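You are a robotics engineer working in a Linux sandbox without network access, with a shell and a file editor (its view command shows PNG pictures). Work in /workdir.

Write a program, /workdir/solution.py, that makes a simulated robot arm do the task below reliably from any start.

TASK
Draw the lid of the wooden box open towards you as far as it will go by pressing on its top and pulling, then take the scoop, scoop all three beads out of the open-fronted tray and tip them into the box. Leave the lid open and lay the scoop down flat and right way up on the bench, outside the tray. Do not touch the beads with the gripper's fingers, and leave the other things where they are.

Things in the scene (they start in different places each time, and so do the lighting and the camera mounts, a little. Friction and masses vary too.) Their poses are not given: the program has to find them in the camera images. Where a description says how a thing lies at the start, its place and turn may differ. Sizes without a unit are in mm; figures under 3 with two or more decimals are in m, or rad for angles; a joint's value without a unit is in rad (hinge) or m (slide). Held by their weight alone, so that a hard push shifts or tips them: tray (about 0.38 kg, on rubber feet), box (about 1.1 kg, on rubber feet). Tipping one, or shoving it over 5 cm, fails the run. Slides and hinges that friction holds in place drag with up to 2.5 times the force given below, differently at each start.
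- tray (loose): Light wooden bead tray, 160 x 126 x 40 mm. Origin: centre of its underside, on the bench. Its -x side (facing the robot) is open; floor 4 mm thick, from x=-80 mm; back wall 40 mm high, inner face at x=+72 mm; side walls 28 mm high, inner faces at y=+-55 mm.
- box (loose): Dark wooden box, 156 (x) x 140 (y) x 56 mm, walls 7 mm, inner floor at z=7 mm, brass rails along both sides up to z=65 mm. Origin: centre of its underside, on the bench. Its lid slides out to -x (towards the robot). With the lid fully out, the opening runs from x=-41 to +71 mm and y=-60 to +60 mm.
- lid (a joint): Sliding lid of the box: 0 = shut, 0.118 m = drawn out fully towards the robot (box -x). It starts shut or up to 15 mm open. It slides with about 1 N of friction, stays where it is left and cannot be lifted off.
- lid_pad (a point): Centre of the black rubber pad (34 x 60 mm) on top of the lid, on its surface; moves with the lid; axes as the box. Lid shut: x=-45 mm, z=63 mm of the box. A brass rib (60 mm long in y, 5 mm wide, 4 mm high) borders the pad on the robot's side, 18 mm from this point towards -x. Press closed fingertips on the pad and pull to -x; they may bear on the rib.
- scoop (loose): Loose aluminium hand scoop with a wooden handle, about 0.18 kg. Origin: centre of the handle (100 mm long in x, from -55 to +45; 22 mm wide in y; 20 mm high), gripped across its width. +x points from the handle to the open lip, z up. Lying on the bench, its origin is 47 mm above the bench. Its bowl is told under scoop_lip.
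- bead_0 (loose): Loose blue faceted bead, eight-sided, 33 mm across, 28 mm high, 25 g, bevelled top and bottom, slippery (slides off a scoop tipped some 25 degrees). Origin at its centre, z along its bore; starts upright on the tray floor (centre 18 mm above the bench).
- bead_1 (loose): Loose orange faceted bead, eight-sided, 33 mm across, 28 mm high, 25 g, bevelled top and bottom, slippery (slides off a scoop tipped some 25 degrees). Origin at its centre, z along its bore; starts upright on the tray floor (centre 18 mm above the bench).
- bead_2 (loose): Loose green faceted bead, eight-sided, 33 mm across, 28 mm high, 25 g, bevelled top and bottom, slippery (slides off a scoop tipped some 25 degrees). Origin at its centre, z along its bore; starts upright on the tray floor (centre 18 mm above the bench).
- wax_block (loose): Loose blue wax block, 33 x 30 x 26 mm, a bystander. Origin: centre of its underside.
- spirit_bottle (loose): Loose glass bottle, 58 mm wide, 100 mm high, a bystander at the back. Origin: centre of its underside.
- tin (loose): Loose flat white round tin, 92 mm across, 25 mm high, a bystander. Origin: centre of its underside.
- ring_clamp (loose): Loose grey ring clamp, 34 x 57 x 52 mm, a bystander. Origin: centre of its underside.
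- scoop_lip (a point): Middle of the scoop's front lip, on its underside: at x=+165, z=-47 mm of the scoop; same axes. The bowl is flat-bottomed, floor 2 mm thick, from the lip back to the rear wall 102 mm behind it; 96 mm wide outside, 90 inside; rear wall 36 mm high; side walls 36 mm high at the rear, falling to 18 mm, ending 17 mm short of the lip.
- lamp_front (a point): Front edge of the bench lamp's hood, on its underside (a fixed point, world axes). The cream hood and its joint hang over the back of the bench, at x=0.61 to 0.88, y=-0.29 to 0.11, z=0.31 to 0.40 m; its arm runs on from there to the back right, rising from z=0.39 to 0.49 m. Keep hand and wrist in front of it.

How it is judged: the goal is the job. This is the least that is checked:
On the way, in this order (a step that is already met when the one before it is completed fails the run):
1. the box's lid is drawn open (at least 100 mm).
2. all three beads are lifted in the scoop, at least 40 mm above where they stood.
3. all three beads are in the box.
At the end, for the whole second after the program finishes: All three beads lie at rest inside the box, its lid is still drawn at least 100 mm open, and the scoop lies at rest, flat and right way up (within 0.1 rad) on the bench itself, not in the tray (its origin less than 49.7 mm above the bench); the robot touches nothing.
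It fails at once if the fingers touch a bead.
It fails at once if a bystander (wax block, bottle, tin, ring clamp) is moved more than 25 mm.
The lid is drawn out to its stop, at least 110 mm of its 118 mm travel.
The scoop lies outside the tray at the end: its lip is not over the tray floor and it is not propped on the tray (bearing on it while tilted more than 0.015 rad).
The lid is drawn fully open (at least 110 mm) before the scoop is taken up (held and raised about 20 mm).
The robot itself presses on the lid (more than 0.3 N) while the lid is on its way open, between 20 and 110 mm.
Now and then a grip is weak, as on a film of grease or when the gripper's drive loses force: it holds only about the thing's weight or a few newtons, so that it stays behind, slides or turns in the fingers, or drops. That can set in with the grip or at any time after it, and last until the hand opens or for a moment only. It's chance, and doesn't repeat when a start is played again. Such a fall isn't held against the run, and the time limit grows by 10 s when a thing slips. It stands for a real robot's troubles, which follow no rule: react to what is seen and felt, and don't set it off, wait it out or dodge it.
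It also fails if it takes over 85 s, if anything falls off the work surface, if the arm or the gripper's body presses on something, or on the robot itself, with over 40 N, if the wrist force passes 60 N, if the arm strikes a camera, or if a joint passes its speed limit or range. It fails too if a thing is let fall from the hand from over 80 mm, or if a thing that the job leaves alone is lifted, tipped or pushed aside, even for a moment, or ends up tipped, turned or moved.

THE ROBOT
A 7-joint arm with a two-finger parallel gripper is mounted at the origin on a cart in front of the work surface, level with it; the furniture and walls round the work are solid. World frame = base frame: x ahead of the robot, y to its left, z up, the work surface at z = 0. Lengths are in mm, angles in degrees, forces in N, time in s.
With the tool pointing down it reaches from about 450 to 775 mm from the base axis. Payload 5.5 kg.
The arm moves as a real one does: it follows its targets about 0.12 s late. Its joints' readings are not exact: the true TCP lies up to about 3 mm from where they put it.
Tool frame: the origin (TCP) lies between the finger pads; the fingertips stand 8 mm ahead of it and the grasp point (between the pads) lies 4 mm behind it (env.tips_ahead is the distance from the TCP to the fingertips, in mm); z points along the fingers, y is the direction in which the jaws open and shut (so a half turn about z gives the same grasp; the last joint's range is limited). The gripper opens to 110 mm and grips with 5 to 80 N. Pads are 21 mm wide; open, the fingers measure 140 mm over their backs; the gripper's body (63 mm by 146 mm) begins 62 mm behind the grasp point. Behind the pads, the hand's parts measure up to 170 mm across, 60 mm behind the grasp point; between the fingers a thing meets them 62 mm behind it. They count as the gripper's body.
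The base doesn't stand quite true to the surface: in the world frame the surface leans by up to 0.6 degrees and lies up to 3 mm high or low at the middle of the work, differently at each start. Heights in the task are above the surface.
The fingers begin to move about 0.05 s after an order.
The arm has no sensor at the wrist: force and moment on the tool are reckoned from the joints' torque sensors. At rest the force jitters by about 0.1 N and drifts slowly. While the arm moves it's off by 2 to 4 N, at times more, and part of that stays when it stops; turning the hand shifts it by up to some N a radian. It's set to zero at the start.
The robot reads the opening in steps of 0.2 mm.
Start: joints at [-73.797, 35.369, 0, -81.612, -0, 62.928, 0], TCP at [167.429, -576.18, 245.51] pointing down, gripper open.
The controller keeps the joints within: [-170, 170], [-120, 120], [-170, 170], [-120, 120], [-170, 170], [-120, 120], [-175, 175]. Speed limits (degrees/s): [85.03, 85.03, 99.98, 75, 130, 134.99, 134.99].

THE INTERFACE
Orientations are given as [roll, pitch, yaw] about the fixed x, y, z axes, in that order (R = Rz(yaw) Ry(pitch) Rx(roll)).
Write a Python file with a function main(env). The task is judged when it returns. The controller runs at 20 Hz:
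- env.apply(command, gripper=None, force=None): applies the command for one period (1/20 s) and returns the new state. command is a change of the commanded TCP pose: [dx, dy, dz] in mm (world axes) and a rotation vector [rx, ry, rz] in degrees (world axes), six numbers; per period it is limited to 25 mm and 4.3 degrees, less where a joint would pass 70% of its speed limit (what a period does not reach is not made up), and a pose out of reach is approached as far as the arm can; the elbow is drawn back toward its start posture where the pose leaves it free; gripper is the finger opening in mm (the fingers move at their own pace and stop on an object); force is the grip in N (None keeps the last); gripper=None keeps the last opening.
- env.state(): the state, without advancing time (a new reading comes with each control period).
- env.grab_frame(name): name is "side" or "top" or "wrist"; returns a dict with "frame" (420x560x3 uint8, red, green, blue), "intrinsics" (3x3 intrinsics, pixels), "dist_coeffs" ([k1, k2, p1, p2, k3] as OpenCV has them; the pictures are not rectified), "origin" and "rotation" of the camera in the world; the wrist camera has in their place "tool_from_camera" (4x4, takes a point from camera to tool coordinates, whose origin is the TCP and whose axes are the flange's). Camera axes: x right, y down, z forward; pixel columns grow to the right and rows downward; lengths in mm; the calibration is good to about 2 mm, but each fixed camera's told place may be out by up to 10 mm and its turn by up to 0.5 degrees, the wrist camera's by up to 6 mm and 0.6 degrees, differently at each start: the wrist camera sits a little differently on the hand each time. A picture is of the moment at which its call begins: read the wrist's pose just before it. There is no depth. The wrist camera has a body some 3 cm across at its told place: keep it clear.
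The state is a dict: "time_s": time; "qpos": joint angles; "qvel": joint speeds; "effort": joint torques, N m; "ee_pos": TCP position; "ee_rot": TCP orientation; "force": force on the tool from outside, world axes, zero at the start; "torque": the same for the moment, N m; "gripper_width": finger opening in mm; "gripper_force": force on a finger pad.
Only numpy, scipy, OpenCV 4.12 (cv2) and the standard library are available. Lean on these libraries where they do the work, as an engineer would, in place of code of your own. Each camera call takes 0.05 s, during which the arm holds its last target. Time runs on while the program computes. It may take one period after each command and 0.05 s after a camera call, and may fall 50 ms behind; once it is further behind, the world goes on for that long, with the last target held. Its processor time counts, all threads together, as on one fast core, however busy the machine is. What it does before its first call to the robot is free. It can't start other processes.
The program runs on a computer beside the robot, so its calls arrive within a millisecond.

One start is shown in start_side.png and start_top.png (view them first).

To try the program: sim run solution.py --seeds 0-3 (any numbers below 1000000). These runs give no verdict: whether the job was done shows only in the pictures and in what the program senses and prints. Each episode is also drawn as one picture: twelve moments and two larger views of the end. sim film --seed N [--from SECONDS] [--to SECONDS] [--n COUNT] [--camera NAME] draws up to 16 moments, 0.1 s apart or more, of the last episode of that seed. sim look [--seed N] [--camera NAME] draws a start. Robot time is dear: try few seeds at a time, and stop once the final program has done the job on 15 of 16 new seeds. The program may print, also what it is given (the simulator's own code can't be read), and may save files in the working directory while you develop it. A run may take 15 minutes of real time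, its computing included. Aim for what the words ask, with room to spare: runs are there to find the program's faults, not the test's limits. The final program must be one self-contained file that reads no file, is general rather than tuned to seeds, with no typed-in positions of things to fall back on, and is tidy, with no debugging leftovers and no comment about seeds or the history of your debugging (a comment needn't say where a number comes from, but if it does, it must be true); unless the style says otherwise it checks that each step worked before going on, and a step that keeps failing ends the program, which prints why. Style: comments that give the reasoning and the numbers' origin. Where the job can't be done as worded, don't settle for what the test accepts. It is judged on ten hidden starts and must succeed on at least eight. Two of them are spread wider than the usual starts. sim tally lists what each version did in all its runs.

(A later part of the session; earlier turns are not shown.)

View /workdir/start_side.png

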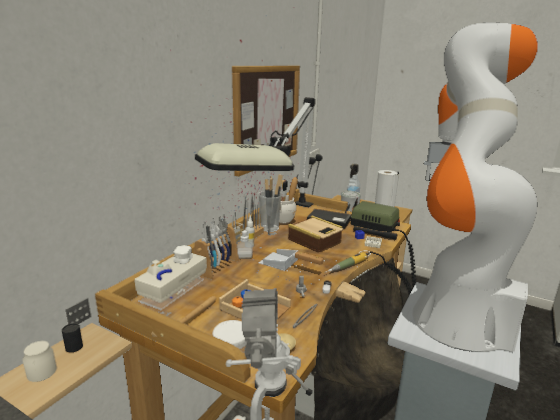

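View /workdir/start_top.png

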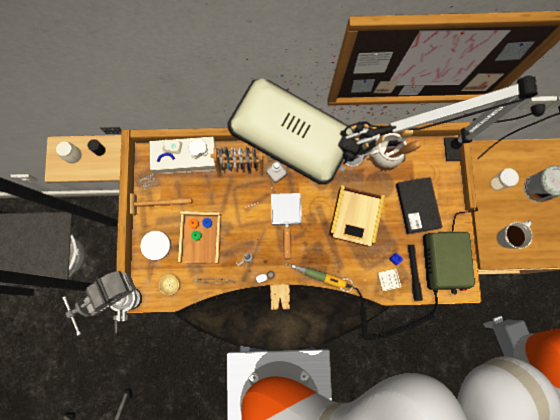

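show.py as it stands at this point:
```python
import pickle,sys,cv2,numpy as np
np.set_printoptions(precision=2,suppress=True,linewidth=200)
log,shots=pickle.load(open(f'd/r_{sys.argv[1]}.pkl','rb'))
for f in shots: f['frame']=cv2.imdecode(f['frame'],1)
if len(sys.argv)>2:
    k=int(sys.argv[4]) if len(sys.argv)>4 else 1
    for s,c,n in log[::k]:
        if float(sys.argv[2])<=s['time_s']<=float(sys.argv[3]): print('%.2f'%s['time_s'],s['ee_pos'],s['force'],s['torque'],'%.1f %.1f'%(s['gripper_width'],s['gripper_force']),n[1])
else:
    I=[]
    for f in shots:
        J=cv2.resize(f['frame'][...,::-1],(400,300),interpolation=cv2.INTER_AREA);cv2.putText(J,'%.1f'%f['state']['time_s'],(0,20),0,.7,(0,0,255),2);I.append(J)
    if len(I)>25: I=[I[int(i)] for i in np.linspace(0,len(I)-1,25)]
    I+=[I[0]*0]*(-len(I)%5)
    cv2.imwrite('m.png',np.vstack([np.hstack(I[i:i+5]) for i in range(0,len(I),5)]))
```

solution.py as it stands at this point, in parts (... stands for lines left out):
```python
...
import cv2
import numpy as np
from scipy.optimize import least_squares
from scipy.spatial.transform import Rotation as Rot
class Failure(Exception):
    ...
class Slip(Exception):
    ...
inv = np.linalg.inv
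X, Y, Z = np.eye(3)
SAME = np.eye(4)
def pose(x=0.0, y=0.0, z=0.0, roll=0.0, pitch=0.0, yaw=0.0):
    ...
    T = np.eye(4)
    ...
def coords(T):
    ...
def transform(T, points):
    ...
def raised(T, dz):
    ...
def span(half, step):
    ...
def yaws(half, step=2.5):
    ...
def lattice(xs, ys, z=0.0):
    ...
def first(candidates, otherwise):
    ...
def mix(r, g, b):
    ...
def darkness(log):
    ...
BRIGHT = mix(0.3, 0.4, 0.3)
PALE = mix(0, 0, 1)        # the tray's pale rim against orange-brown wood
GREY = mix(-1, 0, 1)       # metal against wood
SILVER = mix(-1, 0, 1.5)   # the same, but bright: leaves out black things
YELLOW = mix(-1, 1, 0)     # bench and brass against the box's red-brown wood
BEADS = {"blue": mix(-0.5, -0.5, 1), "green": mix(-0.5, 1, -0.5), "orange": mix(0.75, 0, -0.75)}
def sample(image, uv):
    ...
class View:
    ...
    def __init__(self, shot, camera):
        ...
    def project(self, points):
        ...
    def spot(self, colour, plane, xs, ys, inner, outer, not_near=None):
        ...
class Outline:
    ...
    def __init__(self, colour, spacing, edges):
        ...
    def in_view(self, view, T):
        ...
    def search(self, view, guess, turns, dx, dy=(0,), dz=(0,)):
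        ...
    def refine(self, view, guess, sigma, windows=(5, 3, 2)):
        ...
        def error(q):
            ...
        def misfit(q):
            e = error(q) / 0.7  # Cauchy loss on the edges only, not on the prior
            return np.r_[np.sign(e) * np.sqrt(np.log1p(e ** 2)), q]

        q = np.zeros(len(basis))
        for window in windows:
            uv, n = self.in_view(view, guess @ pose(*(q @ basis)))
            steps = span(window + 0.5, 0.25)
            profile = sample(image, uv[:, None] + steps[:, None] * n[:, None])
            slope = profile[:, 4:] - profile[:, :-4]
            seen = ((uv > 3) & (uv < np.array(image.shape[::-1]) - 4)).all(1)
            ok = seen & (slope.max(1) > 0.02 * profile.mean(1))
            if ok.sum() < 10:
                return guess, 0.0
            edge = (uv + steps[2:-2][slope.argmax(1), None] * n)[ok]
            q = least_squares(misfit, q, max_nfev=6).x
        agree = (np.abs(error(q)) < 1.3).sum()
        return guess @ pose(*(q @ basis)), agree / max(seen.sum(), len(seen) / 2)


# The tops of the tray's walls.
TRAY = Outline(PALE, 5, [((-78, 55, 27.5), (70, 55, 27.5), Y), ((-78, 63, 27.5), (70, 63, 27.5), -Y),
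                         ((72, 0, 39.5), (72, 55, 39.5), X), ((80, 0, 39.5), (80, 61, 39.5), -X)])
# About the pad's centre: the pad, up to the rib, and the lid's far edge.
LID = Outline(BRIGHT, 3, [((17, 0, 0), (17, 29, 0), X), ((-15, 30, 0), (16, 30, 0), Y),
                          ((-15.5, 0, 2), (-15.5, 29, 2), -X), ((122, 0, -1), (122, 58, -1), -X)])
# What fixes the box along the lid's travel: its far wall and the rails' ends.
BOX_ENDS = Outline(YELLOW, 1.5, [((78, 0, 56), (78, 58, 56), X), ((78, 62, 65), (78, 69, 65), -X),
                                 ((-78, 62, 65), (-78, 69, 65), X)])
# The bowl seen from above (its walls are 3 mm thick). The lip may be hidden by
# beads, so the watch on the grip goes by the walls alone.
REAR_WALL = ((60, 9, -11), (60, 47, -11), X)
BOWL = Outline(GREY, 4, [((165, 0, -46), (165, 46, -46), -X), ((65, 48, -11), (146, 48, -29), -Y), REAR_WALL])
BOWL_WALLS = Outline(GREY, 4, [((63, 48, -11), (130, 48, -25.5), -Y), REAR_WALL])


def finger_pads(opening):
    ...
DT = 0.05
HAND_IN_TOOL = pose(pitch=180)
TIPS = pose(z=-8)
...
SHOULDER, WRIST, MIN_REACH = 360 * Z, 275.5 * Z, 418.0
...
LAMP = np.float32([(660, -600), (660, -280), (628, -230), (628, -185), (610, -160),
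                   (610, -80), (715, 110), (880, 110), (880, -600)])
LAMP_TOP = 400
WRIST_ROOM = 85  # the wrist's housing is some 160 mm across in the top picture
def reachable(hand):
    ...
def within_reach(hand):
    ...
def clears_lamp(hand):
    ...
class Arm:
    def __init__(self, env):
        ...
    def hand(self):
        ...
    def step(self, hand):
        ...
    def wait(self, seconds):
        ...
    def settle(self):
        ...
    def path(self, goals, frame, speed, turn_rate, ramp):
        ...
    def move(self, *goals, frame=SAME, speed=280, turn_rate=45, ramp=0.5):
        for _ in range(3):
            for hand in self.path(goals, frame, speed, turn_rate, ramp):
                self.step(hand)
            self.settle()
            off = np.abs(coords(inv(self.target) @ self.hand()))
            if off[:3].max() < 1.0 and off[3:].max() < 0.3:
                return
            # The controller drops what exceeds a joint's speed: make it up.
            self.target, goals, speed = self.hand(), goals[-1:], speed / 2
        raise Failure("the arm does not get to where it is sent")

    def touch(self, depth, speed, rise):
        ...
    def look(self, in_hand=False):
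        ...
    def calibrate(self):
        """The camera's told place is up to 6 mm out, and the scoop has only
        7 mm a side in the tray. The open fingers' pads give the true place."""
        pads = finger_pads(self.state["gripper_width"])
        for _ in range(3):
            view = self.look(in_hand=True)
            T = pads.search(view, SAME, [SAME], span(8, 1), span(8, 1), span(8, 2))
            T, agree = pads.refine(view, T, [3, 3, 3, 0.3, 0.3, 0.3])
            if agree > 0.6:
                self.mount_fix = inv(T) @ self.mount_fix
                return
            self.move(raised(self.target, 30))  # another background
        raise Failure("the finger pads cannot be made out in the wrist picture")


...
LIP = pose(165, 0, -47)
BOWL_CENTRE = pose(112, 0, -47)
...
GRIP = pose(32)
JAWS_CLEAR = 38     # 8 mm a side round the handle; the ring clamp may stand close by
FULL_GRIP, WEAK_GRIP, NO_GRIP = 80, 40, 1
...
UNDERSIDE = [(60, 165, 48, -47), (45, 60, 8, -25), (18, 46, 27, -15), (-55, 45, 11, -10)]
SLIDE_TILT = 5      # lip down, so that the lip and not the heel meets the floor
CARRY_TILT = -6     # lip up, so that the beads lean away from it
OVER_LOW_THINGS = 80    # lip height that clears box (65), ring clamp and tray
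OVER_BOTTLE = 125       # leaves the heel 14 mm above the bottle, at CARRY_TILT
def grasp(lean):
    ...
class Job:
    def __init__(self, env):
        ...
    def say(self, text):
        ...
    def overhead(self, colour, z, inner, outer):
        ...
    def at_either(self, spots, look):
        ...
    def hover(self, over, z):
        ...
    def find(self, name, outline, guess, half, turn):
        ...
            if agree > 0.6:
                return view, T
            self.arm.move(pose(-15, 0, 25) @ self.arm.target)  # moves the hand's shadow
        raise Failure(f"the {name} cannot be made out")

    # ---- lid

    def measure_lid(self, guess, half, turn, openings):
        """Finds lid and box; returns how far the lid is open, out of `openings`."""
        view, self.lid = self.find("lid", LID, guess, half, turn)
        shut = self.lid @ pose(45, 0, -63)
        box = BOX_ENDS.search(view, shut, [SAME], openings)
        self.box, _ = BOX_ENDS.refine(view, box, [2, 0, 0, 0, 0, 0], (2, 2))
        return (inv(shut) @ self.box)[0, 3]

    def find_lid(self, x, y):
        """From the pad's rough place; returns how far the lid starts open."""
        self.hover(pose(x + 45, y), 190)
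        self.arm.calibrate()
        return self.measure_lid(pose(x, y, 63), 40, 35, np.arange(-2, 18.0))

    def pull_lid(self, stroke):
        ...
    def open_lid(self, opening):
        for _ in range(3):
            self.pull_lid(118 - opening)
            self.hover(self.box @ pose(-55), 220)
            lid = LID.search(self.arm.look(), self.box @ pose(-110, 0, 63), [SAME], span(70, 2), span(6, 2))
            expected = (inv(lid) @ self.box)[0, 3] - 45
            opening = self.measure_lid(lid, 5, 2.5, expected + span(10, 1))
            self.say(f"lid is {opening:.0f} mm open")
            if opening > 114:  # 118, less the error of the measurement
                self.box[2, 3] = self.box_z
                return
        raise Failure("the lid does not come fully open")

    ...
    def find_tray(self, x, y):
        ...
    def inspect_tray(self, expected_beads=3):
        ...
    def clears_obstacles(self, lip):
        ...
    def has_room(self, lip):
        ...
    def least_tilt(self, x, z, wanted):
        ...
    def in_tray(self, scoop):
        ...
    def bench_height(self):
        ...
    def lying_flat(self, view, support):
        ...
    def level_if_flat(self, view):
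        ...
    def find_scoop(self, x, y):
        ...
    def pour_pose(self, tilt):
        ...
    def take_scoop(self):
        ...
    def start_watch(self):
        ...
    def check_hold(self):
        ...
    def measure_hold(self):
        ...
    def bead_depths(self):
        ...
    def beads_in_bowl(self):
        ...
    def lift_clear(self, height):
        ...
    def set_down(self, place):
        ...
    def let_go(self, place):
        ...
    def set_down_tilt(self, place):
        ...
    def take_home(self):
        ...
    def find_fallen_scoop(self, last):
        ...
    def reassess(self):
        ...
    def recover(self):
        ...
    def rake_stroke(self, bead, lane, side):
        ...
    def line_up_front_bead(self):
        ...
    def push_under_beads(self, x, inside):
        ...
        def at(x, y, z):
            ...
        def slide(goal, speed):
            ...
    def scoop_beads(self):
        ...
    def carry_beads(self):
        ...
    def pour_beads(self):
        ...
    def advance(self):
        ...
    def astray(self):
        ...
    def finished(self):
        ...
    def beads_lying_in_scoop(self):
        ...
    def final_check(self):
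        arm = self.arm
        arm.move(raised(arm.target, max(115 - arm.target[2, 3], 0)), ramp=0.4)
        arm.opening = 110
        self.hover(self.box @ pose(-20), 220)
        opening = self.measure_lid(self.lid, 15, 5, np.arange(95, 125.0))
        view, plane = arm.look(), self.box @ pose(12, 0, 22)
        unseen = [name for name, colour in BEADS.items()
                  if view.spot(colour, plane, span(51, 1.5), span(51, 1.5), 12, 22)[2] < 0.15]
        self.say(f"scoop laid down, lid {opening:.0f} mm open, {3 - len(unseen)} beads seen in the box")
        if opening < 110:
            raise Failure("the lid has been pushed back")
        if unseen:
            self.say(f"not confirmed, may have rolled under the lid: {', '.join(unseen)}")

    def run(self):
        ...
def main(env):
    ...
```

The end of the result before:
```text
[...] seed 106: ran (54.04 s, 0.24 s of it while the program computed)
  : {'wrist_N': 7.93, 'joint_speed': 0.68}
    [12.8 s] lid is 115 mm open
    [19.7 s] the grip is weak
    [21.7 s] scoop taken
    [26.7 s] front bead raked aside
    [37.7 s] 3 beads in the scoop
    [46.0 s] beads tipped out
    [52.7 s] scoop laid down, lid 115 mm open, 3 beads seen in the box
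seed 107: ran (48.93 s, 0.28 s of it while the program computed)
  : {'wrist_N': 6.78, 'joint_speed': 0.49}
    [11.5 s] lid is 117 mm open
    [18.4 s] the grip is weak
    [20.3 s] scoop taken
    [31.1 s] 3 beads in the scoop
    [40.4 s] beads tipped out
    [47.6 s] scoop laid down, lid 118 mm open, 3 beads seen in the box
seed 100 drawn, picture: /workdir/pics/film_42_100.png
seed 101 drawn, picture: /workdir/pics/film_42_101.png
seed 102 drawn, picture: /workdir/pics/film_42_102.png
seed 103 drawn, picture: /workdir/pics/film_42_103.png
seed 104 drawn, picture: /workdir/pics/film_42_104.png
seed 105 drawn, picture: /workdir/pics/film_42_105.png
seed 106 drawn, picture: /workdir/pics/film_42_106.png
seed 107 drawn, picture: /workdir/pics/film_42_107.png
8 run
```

```bash
cd /workdir; cat > cmp.sh <<'E'
rm -f c_*.png
for s in "$@"; do f=$(sim film --seed $s --n 2 --camera top | sed 's/.*picture: //'); cp $f c_$s.png; done
python3 - <<'P'
import cv2,glob,numpy as np
I=[cv2.imread(f) for f in sorted(glob.glob('c_*.png'))];print(I[0].shape)
E=[]
for f in sorted(glob.glob('c_*.png')):
    s=f[2:-4]; e=cv2.imread(sorted(glob.glob(f'pics/film_*_{s}.png'))[-1])[675:]; a=cv2.imread(f)
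    w=a.shape[0]*4//3; a=cv2.resize(a[:,:w],(600,450),interpolation=cv2.INTER_CUBIC)
    z=lambda i:cv2.resize(i[150:350,130:490],(630,350),interpolation=cv2.INTER_CUBIC)
    r=np.hstack([z(a),z(e[:,600:]),cv2.resize(e[:,:600],(467,350))]);cv2.putText(r,s,(0,25),0,.8,(0,0,255),2);E.append(r)
cv2.imwrite('m.png',np.vstack(E[:4]));cv2.imwrite('m2.png',np.vstack(E[4:]))
P
E
bash cmp.sh $(seq 100 107)
```

View /workdir/m.png

View /workdir/m2.png

```text
(450, 1200, 3)
```

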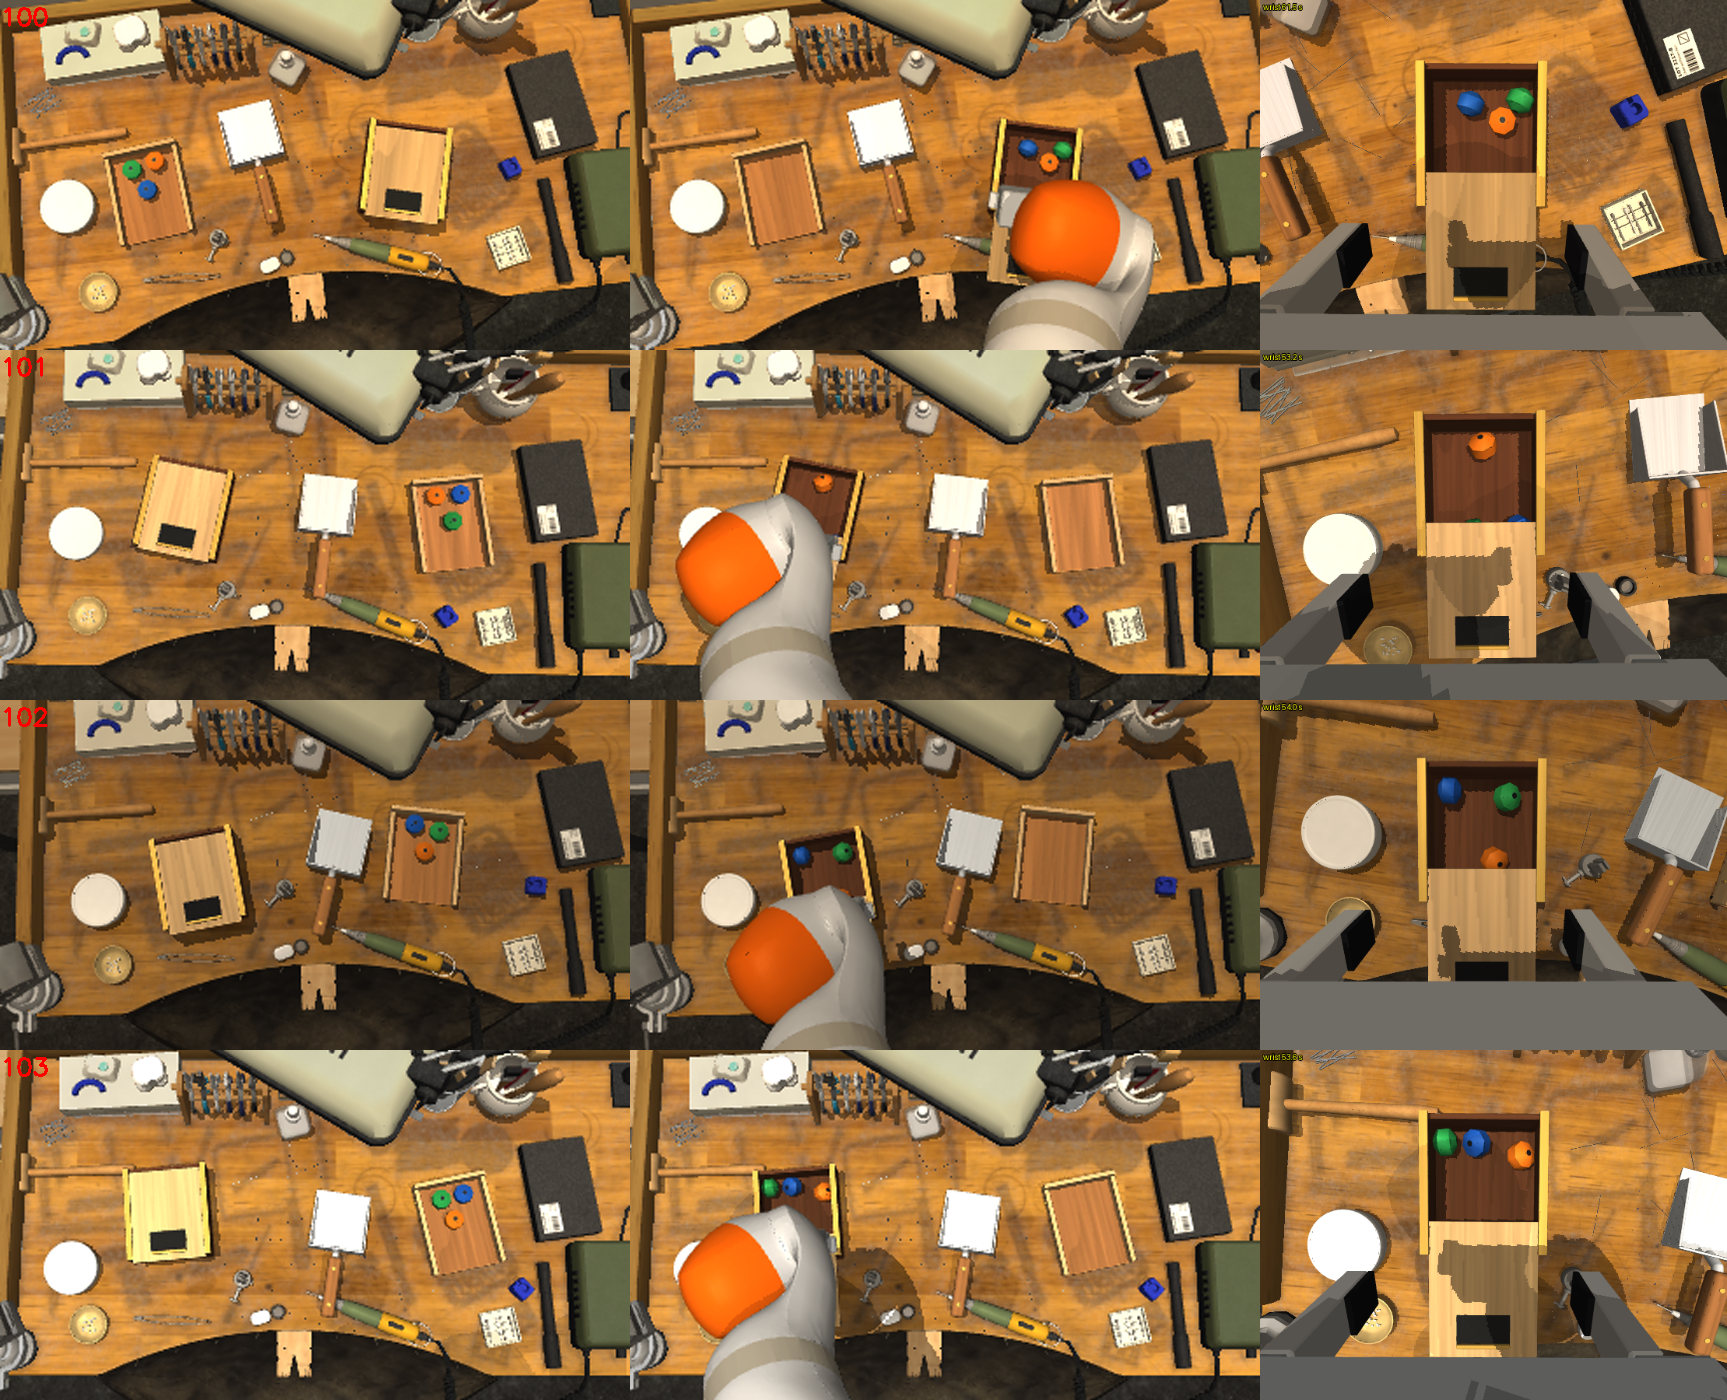

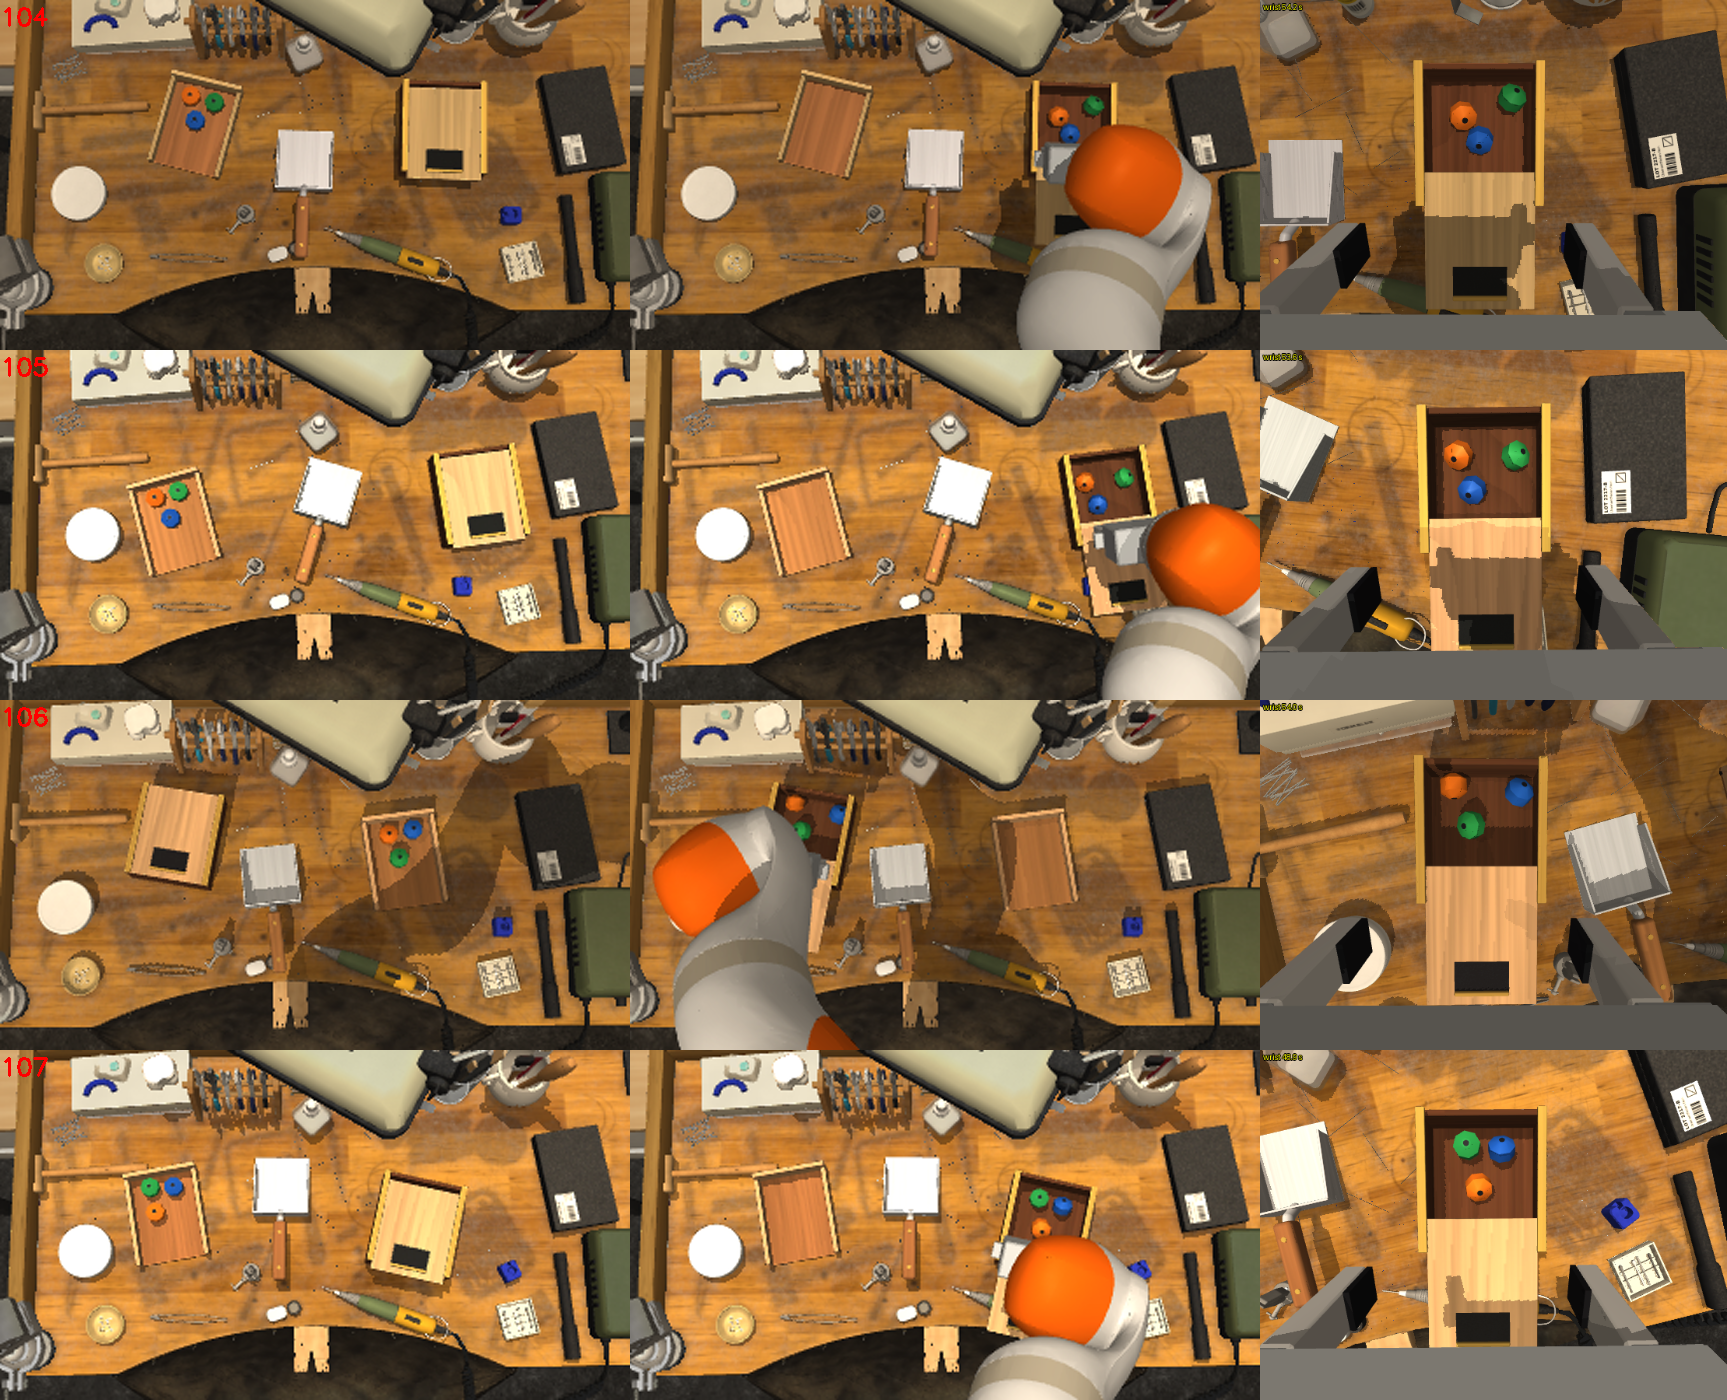

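```bash
cd /workdir; cat > exp.py <<'E'

def _stop(self,*a): raise Failure('experiment over')
Job.push_under_beads=_stop
E
cat solution.py exp.py tail.py > dev.py; sim run dev.py --seeds 100,106 | tee o.txt; T=$(grep tag o.txt | tail -1 | awk '{print $2}'); python3 show.py $T 8.5 11.5; sim film --seed 100 --n 2 >/dev/null
```

```text
seed 100: ran (33.54 s, 0.19 s of it while the program computed)
  peaks (forces smoothed over 0.04 s; joint_speed as a share of its limit): {'wrist_N': 7.79, 'joint_speed': 0.49}
  printed:
      box [ 509.5 -199.6    2.   -14.5] open 9.6
      lean [0. 9.]
      box [ 509.4 -199.5    1.4  -14.6] open 117.5
    [11.4 s] lid is 118 mm open
      tray [525.4 243.   -0.4   6.1] beads [  5.    0.   45.5  21.   50.  -22.5] obst 272 [-138.5   33.    52. ]
    [18.2 s] scoop taken
      scoop [500.2  42.4  46.8   0.    0.    7.6] lean -12
      depths []
      rake [-31.5  -7.3  10.   -0.   36.   65. ]
    [19.2 s] the grip has slipped
      hold [-1.  -0.3 -1.   0.6  5.7 -0. ] scoop F 80
      depths []
      hold [-1.1 -0.1 -1.1  0.4  5.7 -0. ] scoop F 80
      down [ 0.1  0.1  0.   0.   0.  -0.1]
    [24.8 s] the grip is weak
      scoop [500.1  42.6  46.8   0.    0.    7.3] lean -12
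    [26.7 s] scoop taken
      scoop [500.1  42.6  46.8   0.    0.    7.3] lean -12
      depths []
      rake [-31.5  -7.3  10.   -0.   36.   65. ]
    [32.2 s] front bead raked aside
    Stopped: experiment over
    tag 308270 t=32.2 q4min -118.9 q6min 7.4
seed 106: ran (31.88 s, 0.23 s of it while the program computed)
  peaks (forces smoothed over 0.04 s; joint_speed as a share of its limit): {'wrist_N': 6.85, 'joint_speed': 0.64}
  printed:
      box [604.9 180.5   3.9 -10.6] open 7.0
      lean [0. 0.]
      box [599.2 182.5   2.2 -10.5] open 115.0
    [12.8 s] lid is 115 mm open
      tray [ 560.3 -207.5    0.9    6.8] beads [  5.    7.5  47.   19.5  51.5 -24. ] obst 284 [-186.5   60.    52. ]
    [19.7 s] the grip is weak
      scoop [424.   12.7  48.2   0.    0.    5.3] lean -8
    [21.6 s] the grip is weak
      scoop [424.2  12.6  48.2   0.    0.    5.1] lean -8
    [23.5 s] the grip is weak
      scoop [424.1  13.   48.2   0.    0.    4.8] lean -8
    [25.4 s] scoop taken
      scoop [424.1  13.   48.2   0.    0.    4.8] lean -8
      depths []
      rake [-32.    3.4  13.   -0.   25.5  60. ]
    [30.6 s] front bead raked aside
    Stopped: experiment over
    tag 287450 t=30.6 q4min -118.9 q6min 14.6
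seed 100 drawn, picture: /workdir/pics/film_44_100.png
seed 106 drawn, picture: /workdir/pics/film_44_106.png
2 run
8.50 [497.12 200.52  72.19] [-0.4  -5.31  1.24] [-0.75 -0.35 -0.27] 0.5 1.3 pull_lid
8.55 [494.66 200.99  72.17] [-0.16 -5.17  1.  ] [-0.73 -0.28 -0.21] 0.5 1.3 pull_lid
8.60 [492.2  201.45  72.15] [-0.83 -6.09  0.68] [-0.81 -0.24 -0.36] 0.5 1.2 pull_lid
8.65 [489.75 201.91  72.13] [-1.37 -5.48  0.62] [-0.75 -0.18 -0.27] 0.5 1.2 pull_lid
8.70 [487.28 202.38  72.11] [-1.37 -4.4   0.81] [-0.66 -0.24 -0.15] 0.5 1.2 pull_lid
8.75 [484.83 202.85  72.1 ] [-0.66 -5.71  0.87] [-0.78 -0.29 -0.34] 0.5 1.2 pull_lid
8.80 [482.37 203.31  72.07] [-0.67 -6.33  0.79] [-0.79 -0.27 -0.38] 0.5 1.2 pull_lid
8.85 [479.92 203.77  72.06] [-1.8  -6.13  1.07] [-0.77 -0.22 -0.34] 0.5 1.2 pull_lid
8.90 [477.46 204.24  72.04] [-0.46 -5.81  0.47] [-0.77 -0.26 -0.35] 0.5 1.2 pull_lid
8.95 [475.   204.69  72.02] [-0.01 -5.38  0.23] [-0.72 -0.26 -0.29] 0.5 1.2 pull_lid
9.00 [472.55 205.15  72.  ] [-0.53 -5.14  0.34] [-0.71 -0.25 -0.27] 0.5 1.2 pull_lid
9.05 [470.09 205.62  71.98] [-1.3  -5.68  1.23] [-0.75 -0.26 -0.31] 0.5 1.2 pull_lid
9.10 [467.63 206.09  71.95] [-1.1  -5.54  0.71] [-0.73 -0.21 -0.32] 0.5 1.2 pull_lid
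9.15 [465.17 206.55  71.93] [-0.88 -4.73  1.84] [-0.68 -0.38 -0.22] 0.5 1.3 pull_lid
9.20 [462.71 207.    71.91] [-0.26 -4.97  1.4 ] [-0.73 -0.35 -0.23] 0.5 1.3 pull_lid
9.25 [460.26 207.46  71.89] [-0.31 -5.05  0.94] [-0.7  -0.31 -0.25] 0.5 1.3 pull_lid
9.30 [457.93 207.91  71.88] [-1.34 -4.14  1.64] [-0.62 -0.3  -0.16] 0.5 1.2 pull_lid
9.35 [455.85 208.31  71.86] [-0.31 -4.72  1.73] [-0.67 -0.41 -0.25] 0.5 1.2 pull_lid
9.40 [454.09 208.63  71.85] [-0.43 -5.3   1.23] [-0.69 -0.31 -0.32] 0.5 1.2 pull_lid
9.45 [452.66 208.91  71.84] [-0.3  -5.91  1.64] [-0.78 -0.37 -0.38] 0.5 1.2 pull_lid
9.50 [451.49 209.12  71.82] [-0.48 -5.91  1.29] [-0.77 -0.3  -0.36] 0.5 1.3 pull_lid
9.55 [450.58 209.29  71.81] [-0.65 -5.14  1.01] [-0.74 -0.2  -0.27] 0.5 1.3 pull_lid
9.60 [449.85 209.45  71.81] [-0.64 -4.97  1.71] [-0.68 -0.21 -0.29] 0.5 1.4 pull_lid
9.65 [449.24 209.55  71.8 ] [ 0.15 -5.28  2.69] [-0.7  -0.34 -0.31] 0.5 1.4 pull_lid
9.70 [448.72 209.66  71.78] [ 0.57 -5.05  1.99] [-0.69 -0.31 -0.28] 0.5 1.5 pull_lid
9.75 [448.26 209.74  71.77] [ 0.24 -4.95  2.28] [-0.69 -0.29 -0.27] 0.5 1.5 pull_lid
9.80 [447.8  209.82  71.77] [ 0.68 -4.92  2.22] [-0.7  -0.3  -0.28] 0.5 1.5 pull_lid
9.85 [447.36 209.9   71.75] [ 0.24 -5.06  2.27] [-0.7  -0.26 -0.26] 0.5 1.6 pull_lid
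9.90 [446.91 209.99  71.75] [-0.26 -5.09  3.01] [-0.7  -0.29 -0.26] 0.5 1.6 pull_lid
9.95 [446.47 210.07  71.74] [ 0.53 -5.67  2.96] [-0.75 -0.34 -0.32] 0.5 1.6 pull_lid
10.00 [446.02 210.15  71.73] [ 0.81 -5.7   3.49] [-0.75 -0.41 -0.33] 0.5 1.7 pull_lid
10.05 [445.59 210.23  71.73] [ 1.09 -5.73  3.22] [-0.77 -0.39 -0.33] 0.5 1.7 pull_lid
10.10 [445.15 210.31  71.73] [ 0.87 -5.65  2.99] [-0.78 -0.36 -0.31] 0.5 1.7 pull_lid
10.15 [444.71 210.39  71.72] [ 1.09 -6.01  3.58] [-0.78 -0.44 -0.35] 0.5 1.7 pull_lid
10.20 [444.26 210.47  71.72] [ 1.16 -5.74  3.37] [-0.78 -0.42 -0.32] 0.5 1.7 pull_lid
10.25 [443.82 210.55  71.72] [ 0.68 -5.98  3.46] [-0.8  -0.4  -0.35] 0.5 1.7 pull_lid
10.30 [443.38 210.64  71.72] [ 0.74 -5.88  2.99] [-0.8  -0.37 -0.34] 0.5 1.7 pull_lid
10.35 [442.94 210.71  71.71] [ 0.4  -6.16  3.19] [-0.84 -0.31 -0.36] 0.5 1.7 pull_lid
10.40 [442.49 210.8   71.71] [ 0.78 -6.05  2.88] [-0.82 -0.33 -0.35] 0.5 1.7 pull_lid
10.45 [442.05 210.88  71.7 ] [ 1.11 -6.37  3.45] [-0.85 -0.41 -0.38] 0.5 1.7 pull_lid
10.50 [441.6  210.96  71.7 ] [ 1.19 -6.72  3.61] [-0.87 -0.45 -0.43] 0.5 1.7 pull_lid
10.55 [441.16 211.04  71.69] [ 0.97 -6.59  3.06] [-0.86 -0.38 -0.39] 0.5 1.7 pull_lid
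10.60 [440.72 211.13  71.69] [ 0.29 -6.71  3.01] [-0.88 -0.34 -0.44] 0.5 1.7 pull_lid
10.65 [440.27 211.21  71.69] [ 0.67 -6.22  2.81] [-0.84 -0.32 -0.35] 0.5 1.7 pull_lid
10.70 [439.83 211.28  71.68] [ 0.75 -6.36  2.49] [-0.86 -0.31 -0.38] 0.5 1.7 pull_lid
10.75 [439.38 211.37  71.68] [ 0.77 -6.46  2.55] [-0.87 -0.32 -0.36] 0.5 1.7 pull_lid
10.80 [438.94 211.45  71.67] [ 1.08 -5.54  2.21] [-0.81 -0.31 -0.28] 0.5 1.7 pull_lid
10.85 [438.5  211.53  71.67] [ 0.98 -6.06  2.45] [-0.85 -0.3  -0.32] 0.5 1.7 pull_lid
10.90 [438.05 211.61  71.66] [ 0.69 -6.57  2.54] [-0.89 -0.27 -0.39] 0.5 1.8 pull_lid
10.95 [437.62 211.69  71.66] [ 0.34 -7.15  2.54] [-0.94 -0.24 -0.42] 0.5 1.8 pull_lid
11.00 [437.19 211.76  71.68] [-0.28 -7.    1.77] [-0.9  -0.22 -0.43] 0.5 1.6 pull_lid
11.05 [437.07 211.81  72.  ] [-0.51 -4.83 -1.6 ] [-0.46 -0.22 -0.46] 0.5 0.8 move
11.10 [437.1  211.87  72.82] [-1.1  -4.11 -1.19] [-0.3  -0.16 -0.48] 0.5 0.4 move
11.15 [437.07 211.86  75.13] [-1.23 -3.22 -2.69] [-0.24 -0.02 -0.36] 0.5 0.2 move
11.20 [436.99 211.81  80.09] [-2.21 -3.81 -3.6 ] [-0.28  0.3  -0.46] 0.5 0.0 move
11.25 [437.04 211.83  87.45] [-2.6  -3.25 -0.43] [-0.25  0.22 -0.39] 0.5 0.0 move
11.30 [437.22 211.93  95.23] [-2.26 -2.49  2.78] [-0.19  0.11 -0.32] 0.5 0.0 move
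11.35 [437.39 211.99 101.27] [-2.82 -2.13  3.25] [-0.15  0.16 -0.25] 0.5 0.0 move
11.40 [437.45 212.02 104.83] [-2.57 -1.42  0.19] [-0.11  0.4  -0.15] 0.5 0.0 settle
11.45 [437.39 212.02 106.49] [-2.46 -1.83 -0.46] [-0.15  0.35 -0.24] 0.5 0.0 settle
11.50 [437.32 211.99 107.17] [-2.28 -2.13 -0.59] [-0.15  0.29 -0.26] 0.5 0.0 settle
```

```bash
cd /workdir; cat > v6.py <<'E'
from solution import *
import pickle,glob
np.set_printoptions(precision=1,suppress=True,linewidth=200)
out=[]
for n in sorted(glob.glob('d/r_*.pkl')):
    try: log,shots=pickle.load(open(n,'rb'))
    except Exception: continue
    for f in shots:
        if f['frame'].ndim<3: f['frame']=cv2.imdecode(f['frame'],1)
    W=[f for f in shots if f['name']=='wrist']; top=shots[0]
    x,y,_=View(top,pose(*top['origin'],*top['rotation'])).spot(darkness,pose(z=63),np.arange(380,700,3.),span(420,3),15,36)
    f=W[0]; v=View(f,inv(HAND_IN_TOOL)@f['tool_from_camera']); p=finger_pads(110.6)
    T,_=p.refine(v,p.search(v,SAME,[SAME],span(8,1),span(8,1),span(8,2)),[3,3,3,.3,.3,.3])
    v.camera=pose(*f['state']['ee_pos'],*f['state']['ee_rot'])@HAND_IN_TOOL@inv(T)@v.camera
    L,q=LID.refine(v,LID.search(v,pose(x,y,63),yaws(35),span(40,2.5),span(40,2.5)),[5,5,4,0,0,3])
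    shut=L@pose(45,0,-63); B,q2=BOX_ENDS.refine(v,BOX_ENDS.search(v,shut,[SAME],np.arange(-2,18.)),[2,0,0,0,0,0],(2,2))
    o=(inv(shut)@B)[0,3]
    I=sample(np.ascontiguousarray(f['frame'][...,::-1]),v.project(transform(shut,lattice(np.arange(110,-100,-.5),np.arange(85,-85,-.5),65))))
    for xx in (78+o,-78+o): cv2.line(I,(0,int((110-xx)*2)),(12,int((110-xx)*2)),(255,0,255))
    cv2.putText(I,'%s %.1f %.2f'%(n[4:10],o,q2),(40,200),0,.7,(0,0,255),2);out.append(I)
out+=[out[0]*0]*(-len(out)%5)
cv2.imwrite('m.png',np.vstack([np.hstack(out[i:i+5]) for i in range(0,len(out),5)]))
E
python3 v6.py
```

View /workdir/m.png

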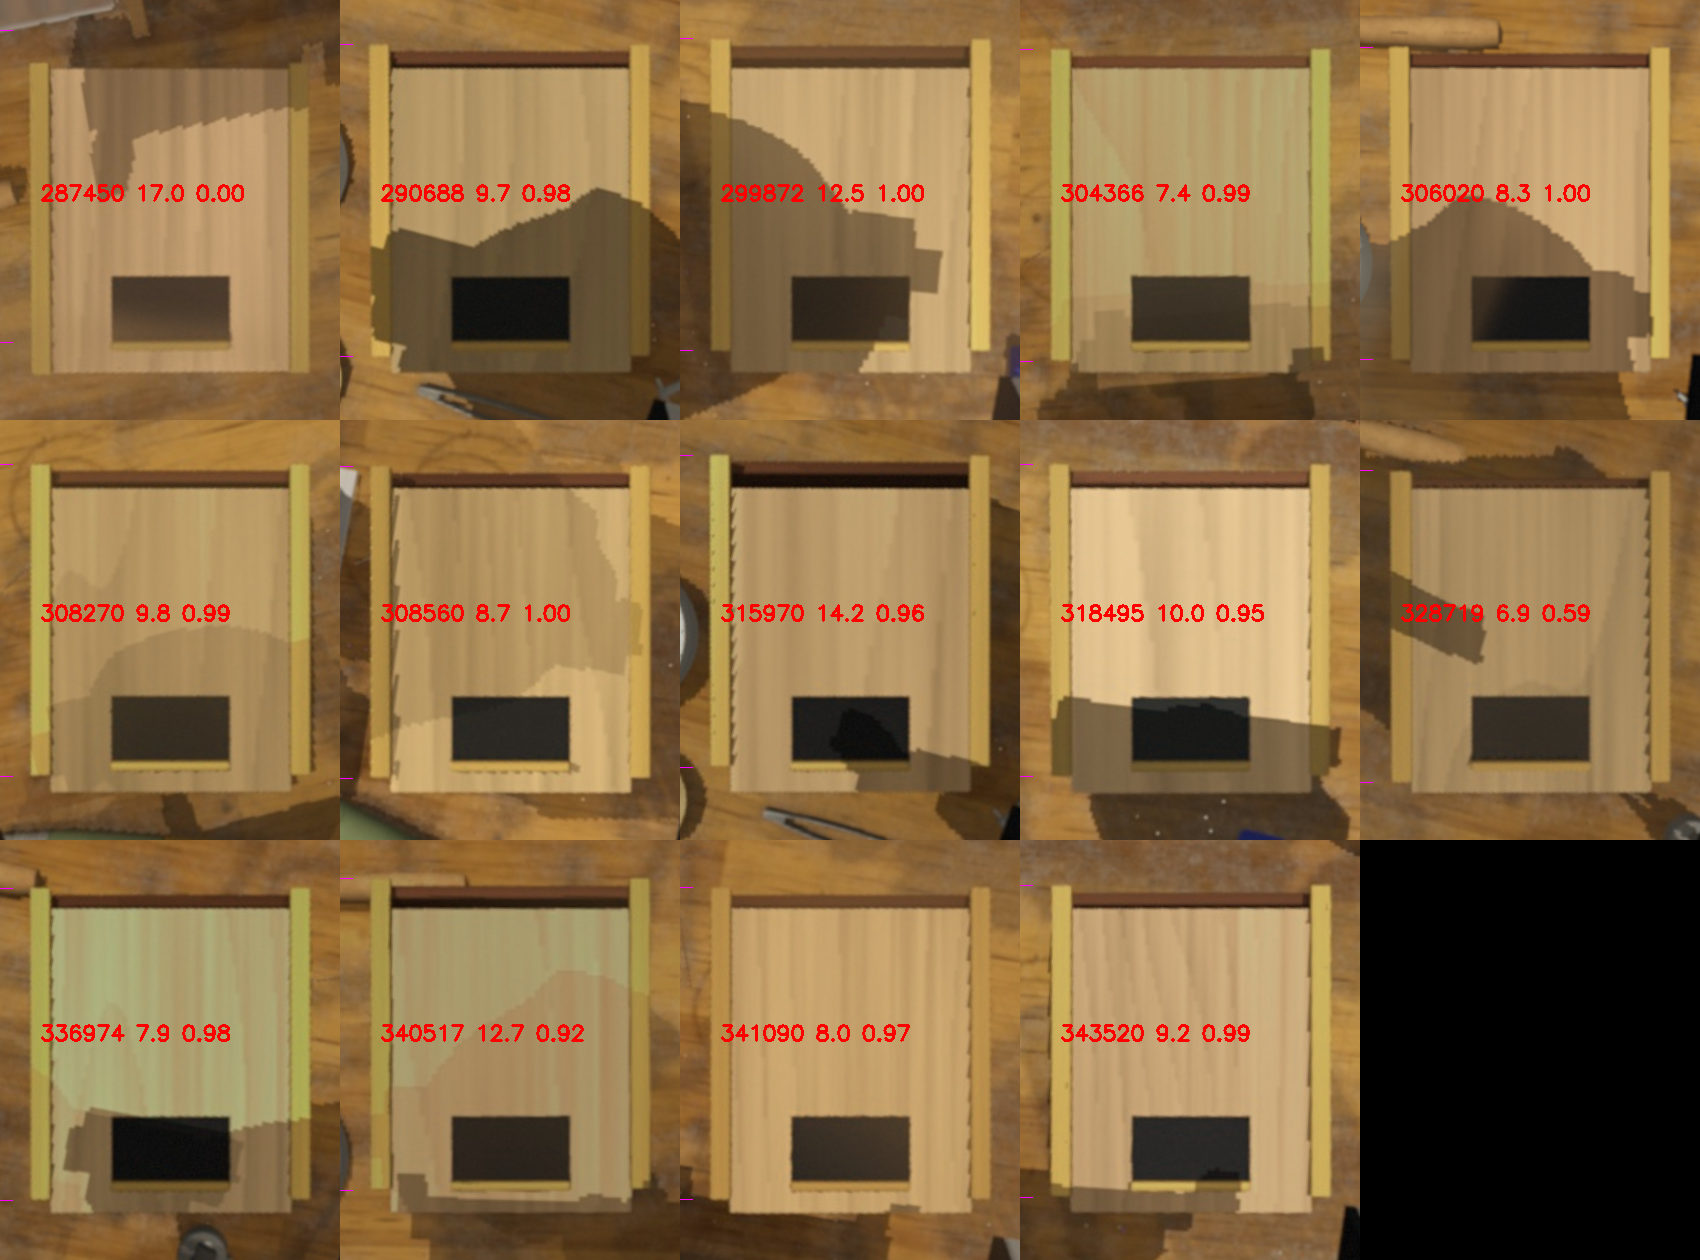

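```bash
cd /workdir; python3 - <<'E'
s=open('v6.py').read()
s=s.replace("    o=(inv(shut)@B)[0,3]\n","""    o=(inv(shut)@B)[0,3]
    RA=[((78, 62, 65), (78, 69, 65), -X),((-78, 62, 65), (-78, 69, 65), X)];WA=[((78, 0, 56), (78, 58, 56), X)];r=[]
    for O in (Outline(YELLOW,.5,RA),Outline(YELLOW,1.5,WA+RA*3),Outline(YELLOW,1.5,WA+RA*5)):
        b,k=O.refine(v,O.search(v,shut,[SAME],np.arange(-2,18.)),[2,0,0,0,0,0],(2,2));r+=[(inv(shut)@b)[0,3],k*10]
    print(n,round(o,1),np.array(r),'lid',round(q,2))
""")
open('v6.py','w').write(s)
E
python3 v6.py
```

```text
d/r_287450.pkl 17.0 [ 1.   7.  -2.   0.   1.1  3.5] lid 1.0
d/r_290688.pkl 9.7 [10.1  8.8  9.8  9.5  9.9  9.3] lid 1.0
d/r_299872.pkl 12.5 [12.7 10.  12.6 10.  12.6 10. ] lid 1.0
d/r_304366.pkl 7.4 [ 7.8  9.8  7.5 10.   7.6  9.9] lid 1.0
d/r_306020.pkl 8.3 [ 8.8 10.   8.4 10.   8.4 10. ] lid 1.0
d/r_308270.pkl 9.8 [10.3 10.   9.9 10.  10.  10. ] lid 1.0
d/r_308560.pkl 8.7 [ 9.3  9.8  8.8 10.   9.   9.9] lid 1.0
d/r_315970.pkl 14.2 [15.   9.5 14.4  9.4 14.5  9.6] lid 1.0
d/r_318495.pkl 10.0 [10.1  7.1 10.   9.  10.   8.7] lid 1.0
d/r_328719.pkl 6.9 [7.  9.5 6.9 6.9 7.  7.4] lid 1.0
d/r_336974.pkl 7.9 [ 8.4 10.   8.   9.9  8.1  9.9] lid 1.0
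d/r_340517.pkl 12.7 [13.6  8.  12.9  9.4 13.   9.3] lid 1.0
d/r_341090.pkl 8.0 [8.4 8.9 8.1 9.5 8.1 9. ] lid 1.0
d/r_343520.pkl 9.2 [ 9.8 10.   9.4 10.   9.5  9.9] lid 1.0
```

```bash
cd /workdir; python3 - <<'E'
s=open('solution.py').read()
def rep(a,b):
    global s
    assert s.count(a)==1,a
    s=s.replace(a,b)
a=s.index("# What fixes the box along");b=s.index("# The bowl seen from above")
s=s[:a]+'''# What fixes the box along the lid's travel: the ends of its rails and, unless
# the shut lid covers it, its far wall.
RAIL_ENDS = [((78, 62, 65), (78, 69, 65), -X), ((-78, 62, 65), (-78, 69, 65), X)]
SHUT_BOX = Outline(YELLOW, 0.5, RAIL_ENDS)
OPEN_BOX = Outline(YELLOW, 1.5, RAIL_ENDS + [((78, 0, 56), (78, 58, 56), X)])
'''+s[b:]
rep("def measure_lid(self, guess, half, turn, openings):","def measure_lid(self, guess, half, turn, outline, openings):")
rep("box = BOX_ENDS.search","box = outline.search");rep("_ = BOX_ENDS.refine","_ = outline.refine")
rep("40, 35, np.arange(-2, 18.0))","40, 35, SHUT_BOX, np.arange(-2, 18.0))")
rep("5, 2.5, expected","5, 2.5, OPEN_BOX, expected");rep("15, 5, np.arange(95","15, 5, OPEN_BOX, np.arange(95")
rep('''        for _ in range(3):
            self.pull_lid''','''        # At its stop (118) the lid reads within 2 mm of it; after a second pull,
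        # a reading a little lower is put down to the picture.
        for enough in (115.5, 114, 114):
            self.pull_lid''')
rep("if opening > 114:  # 118, less the error of the measurement","if opening > enough:")
open('solution.py','w').write(s)
E
cat > exp.py <<'E'

def _stop(self,*a): raise Failure('experiment over')
Job.find_tray=_stop
E
cat solution.py exp.py tail.py > dev.py; sim run dev.py --seeds 106
cat >> exp.py <<'E'
_fl=Job.find_lid
Job.find_lid=lambda s,x,y:_fl(s,x,y)+14
E
cat solution.py exp.py tail.py > dev.py; sim run dev.py --seeds 18
```

```text
seed 106: ran (14.17 s, 0.12 s of it while the program computed)
  peaks (forces smoothed over 0.04 s; joint_speed as a share of its limit): {'wrist_N': 7.98, 'joint_speed': 0.54}
  printed:
      box [599.  181.6   3.9 -10.6] open 1.0
      lean [0. 0.]
      box [598.3 182.5   2.2 -10.7] open 118.4
    [12.9 s] lid is 118 mm open
    [12.9 s] experiment over; trying another place
    Stopped: experiment over
    tag 287450 t=12.9 q4min -118.9 q6min 32.5
seed 106 drawn, picture: /workdir/pics/film_45_106.png
1 run
seed 18: ran (20.65 s)
  peaks (forces smoothed over 0.04 s; joint_speed as a share of its limit): {'wrist_N': 7.78, 'joint_speed': 0.59}
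  printed:
      box [501.  237.    3.5  15. ] open 10.0
      lean [0. 4.]
      box [500.9 237.2   2.   14.9] open 105.9
    [12.4 s] lid is 106 mm open
      lean [-20.   0.]
      box [500.3 236.6   2.4  14.8] open 118.1
    [19.4 s] lid is 118 mm open
    [19.4 s] experiment over; trying another place
    Stopped: experiment over
    tag 290688 t=19.4 q4min -119.0 q6min 30.6
seed 18 drawn, picture: /workdir/pics/film_46_18.png
1 run
```

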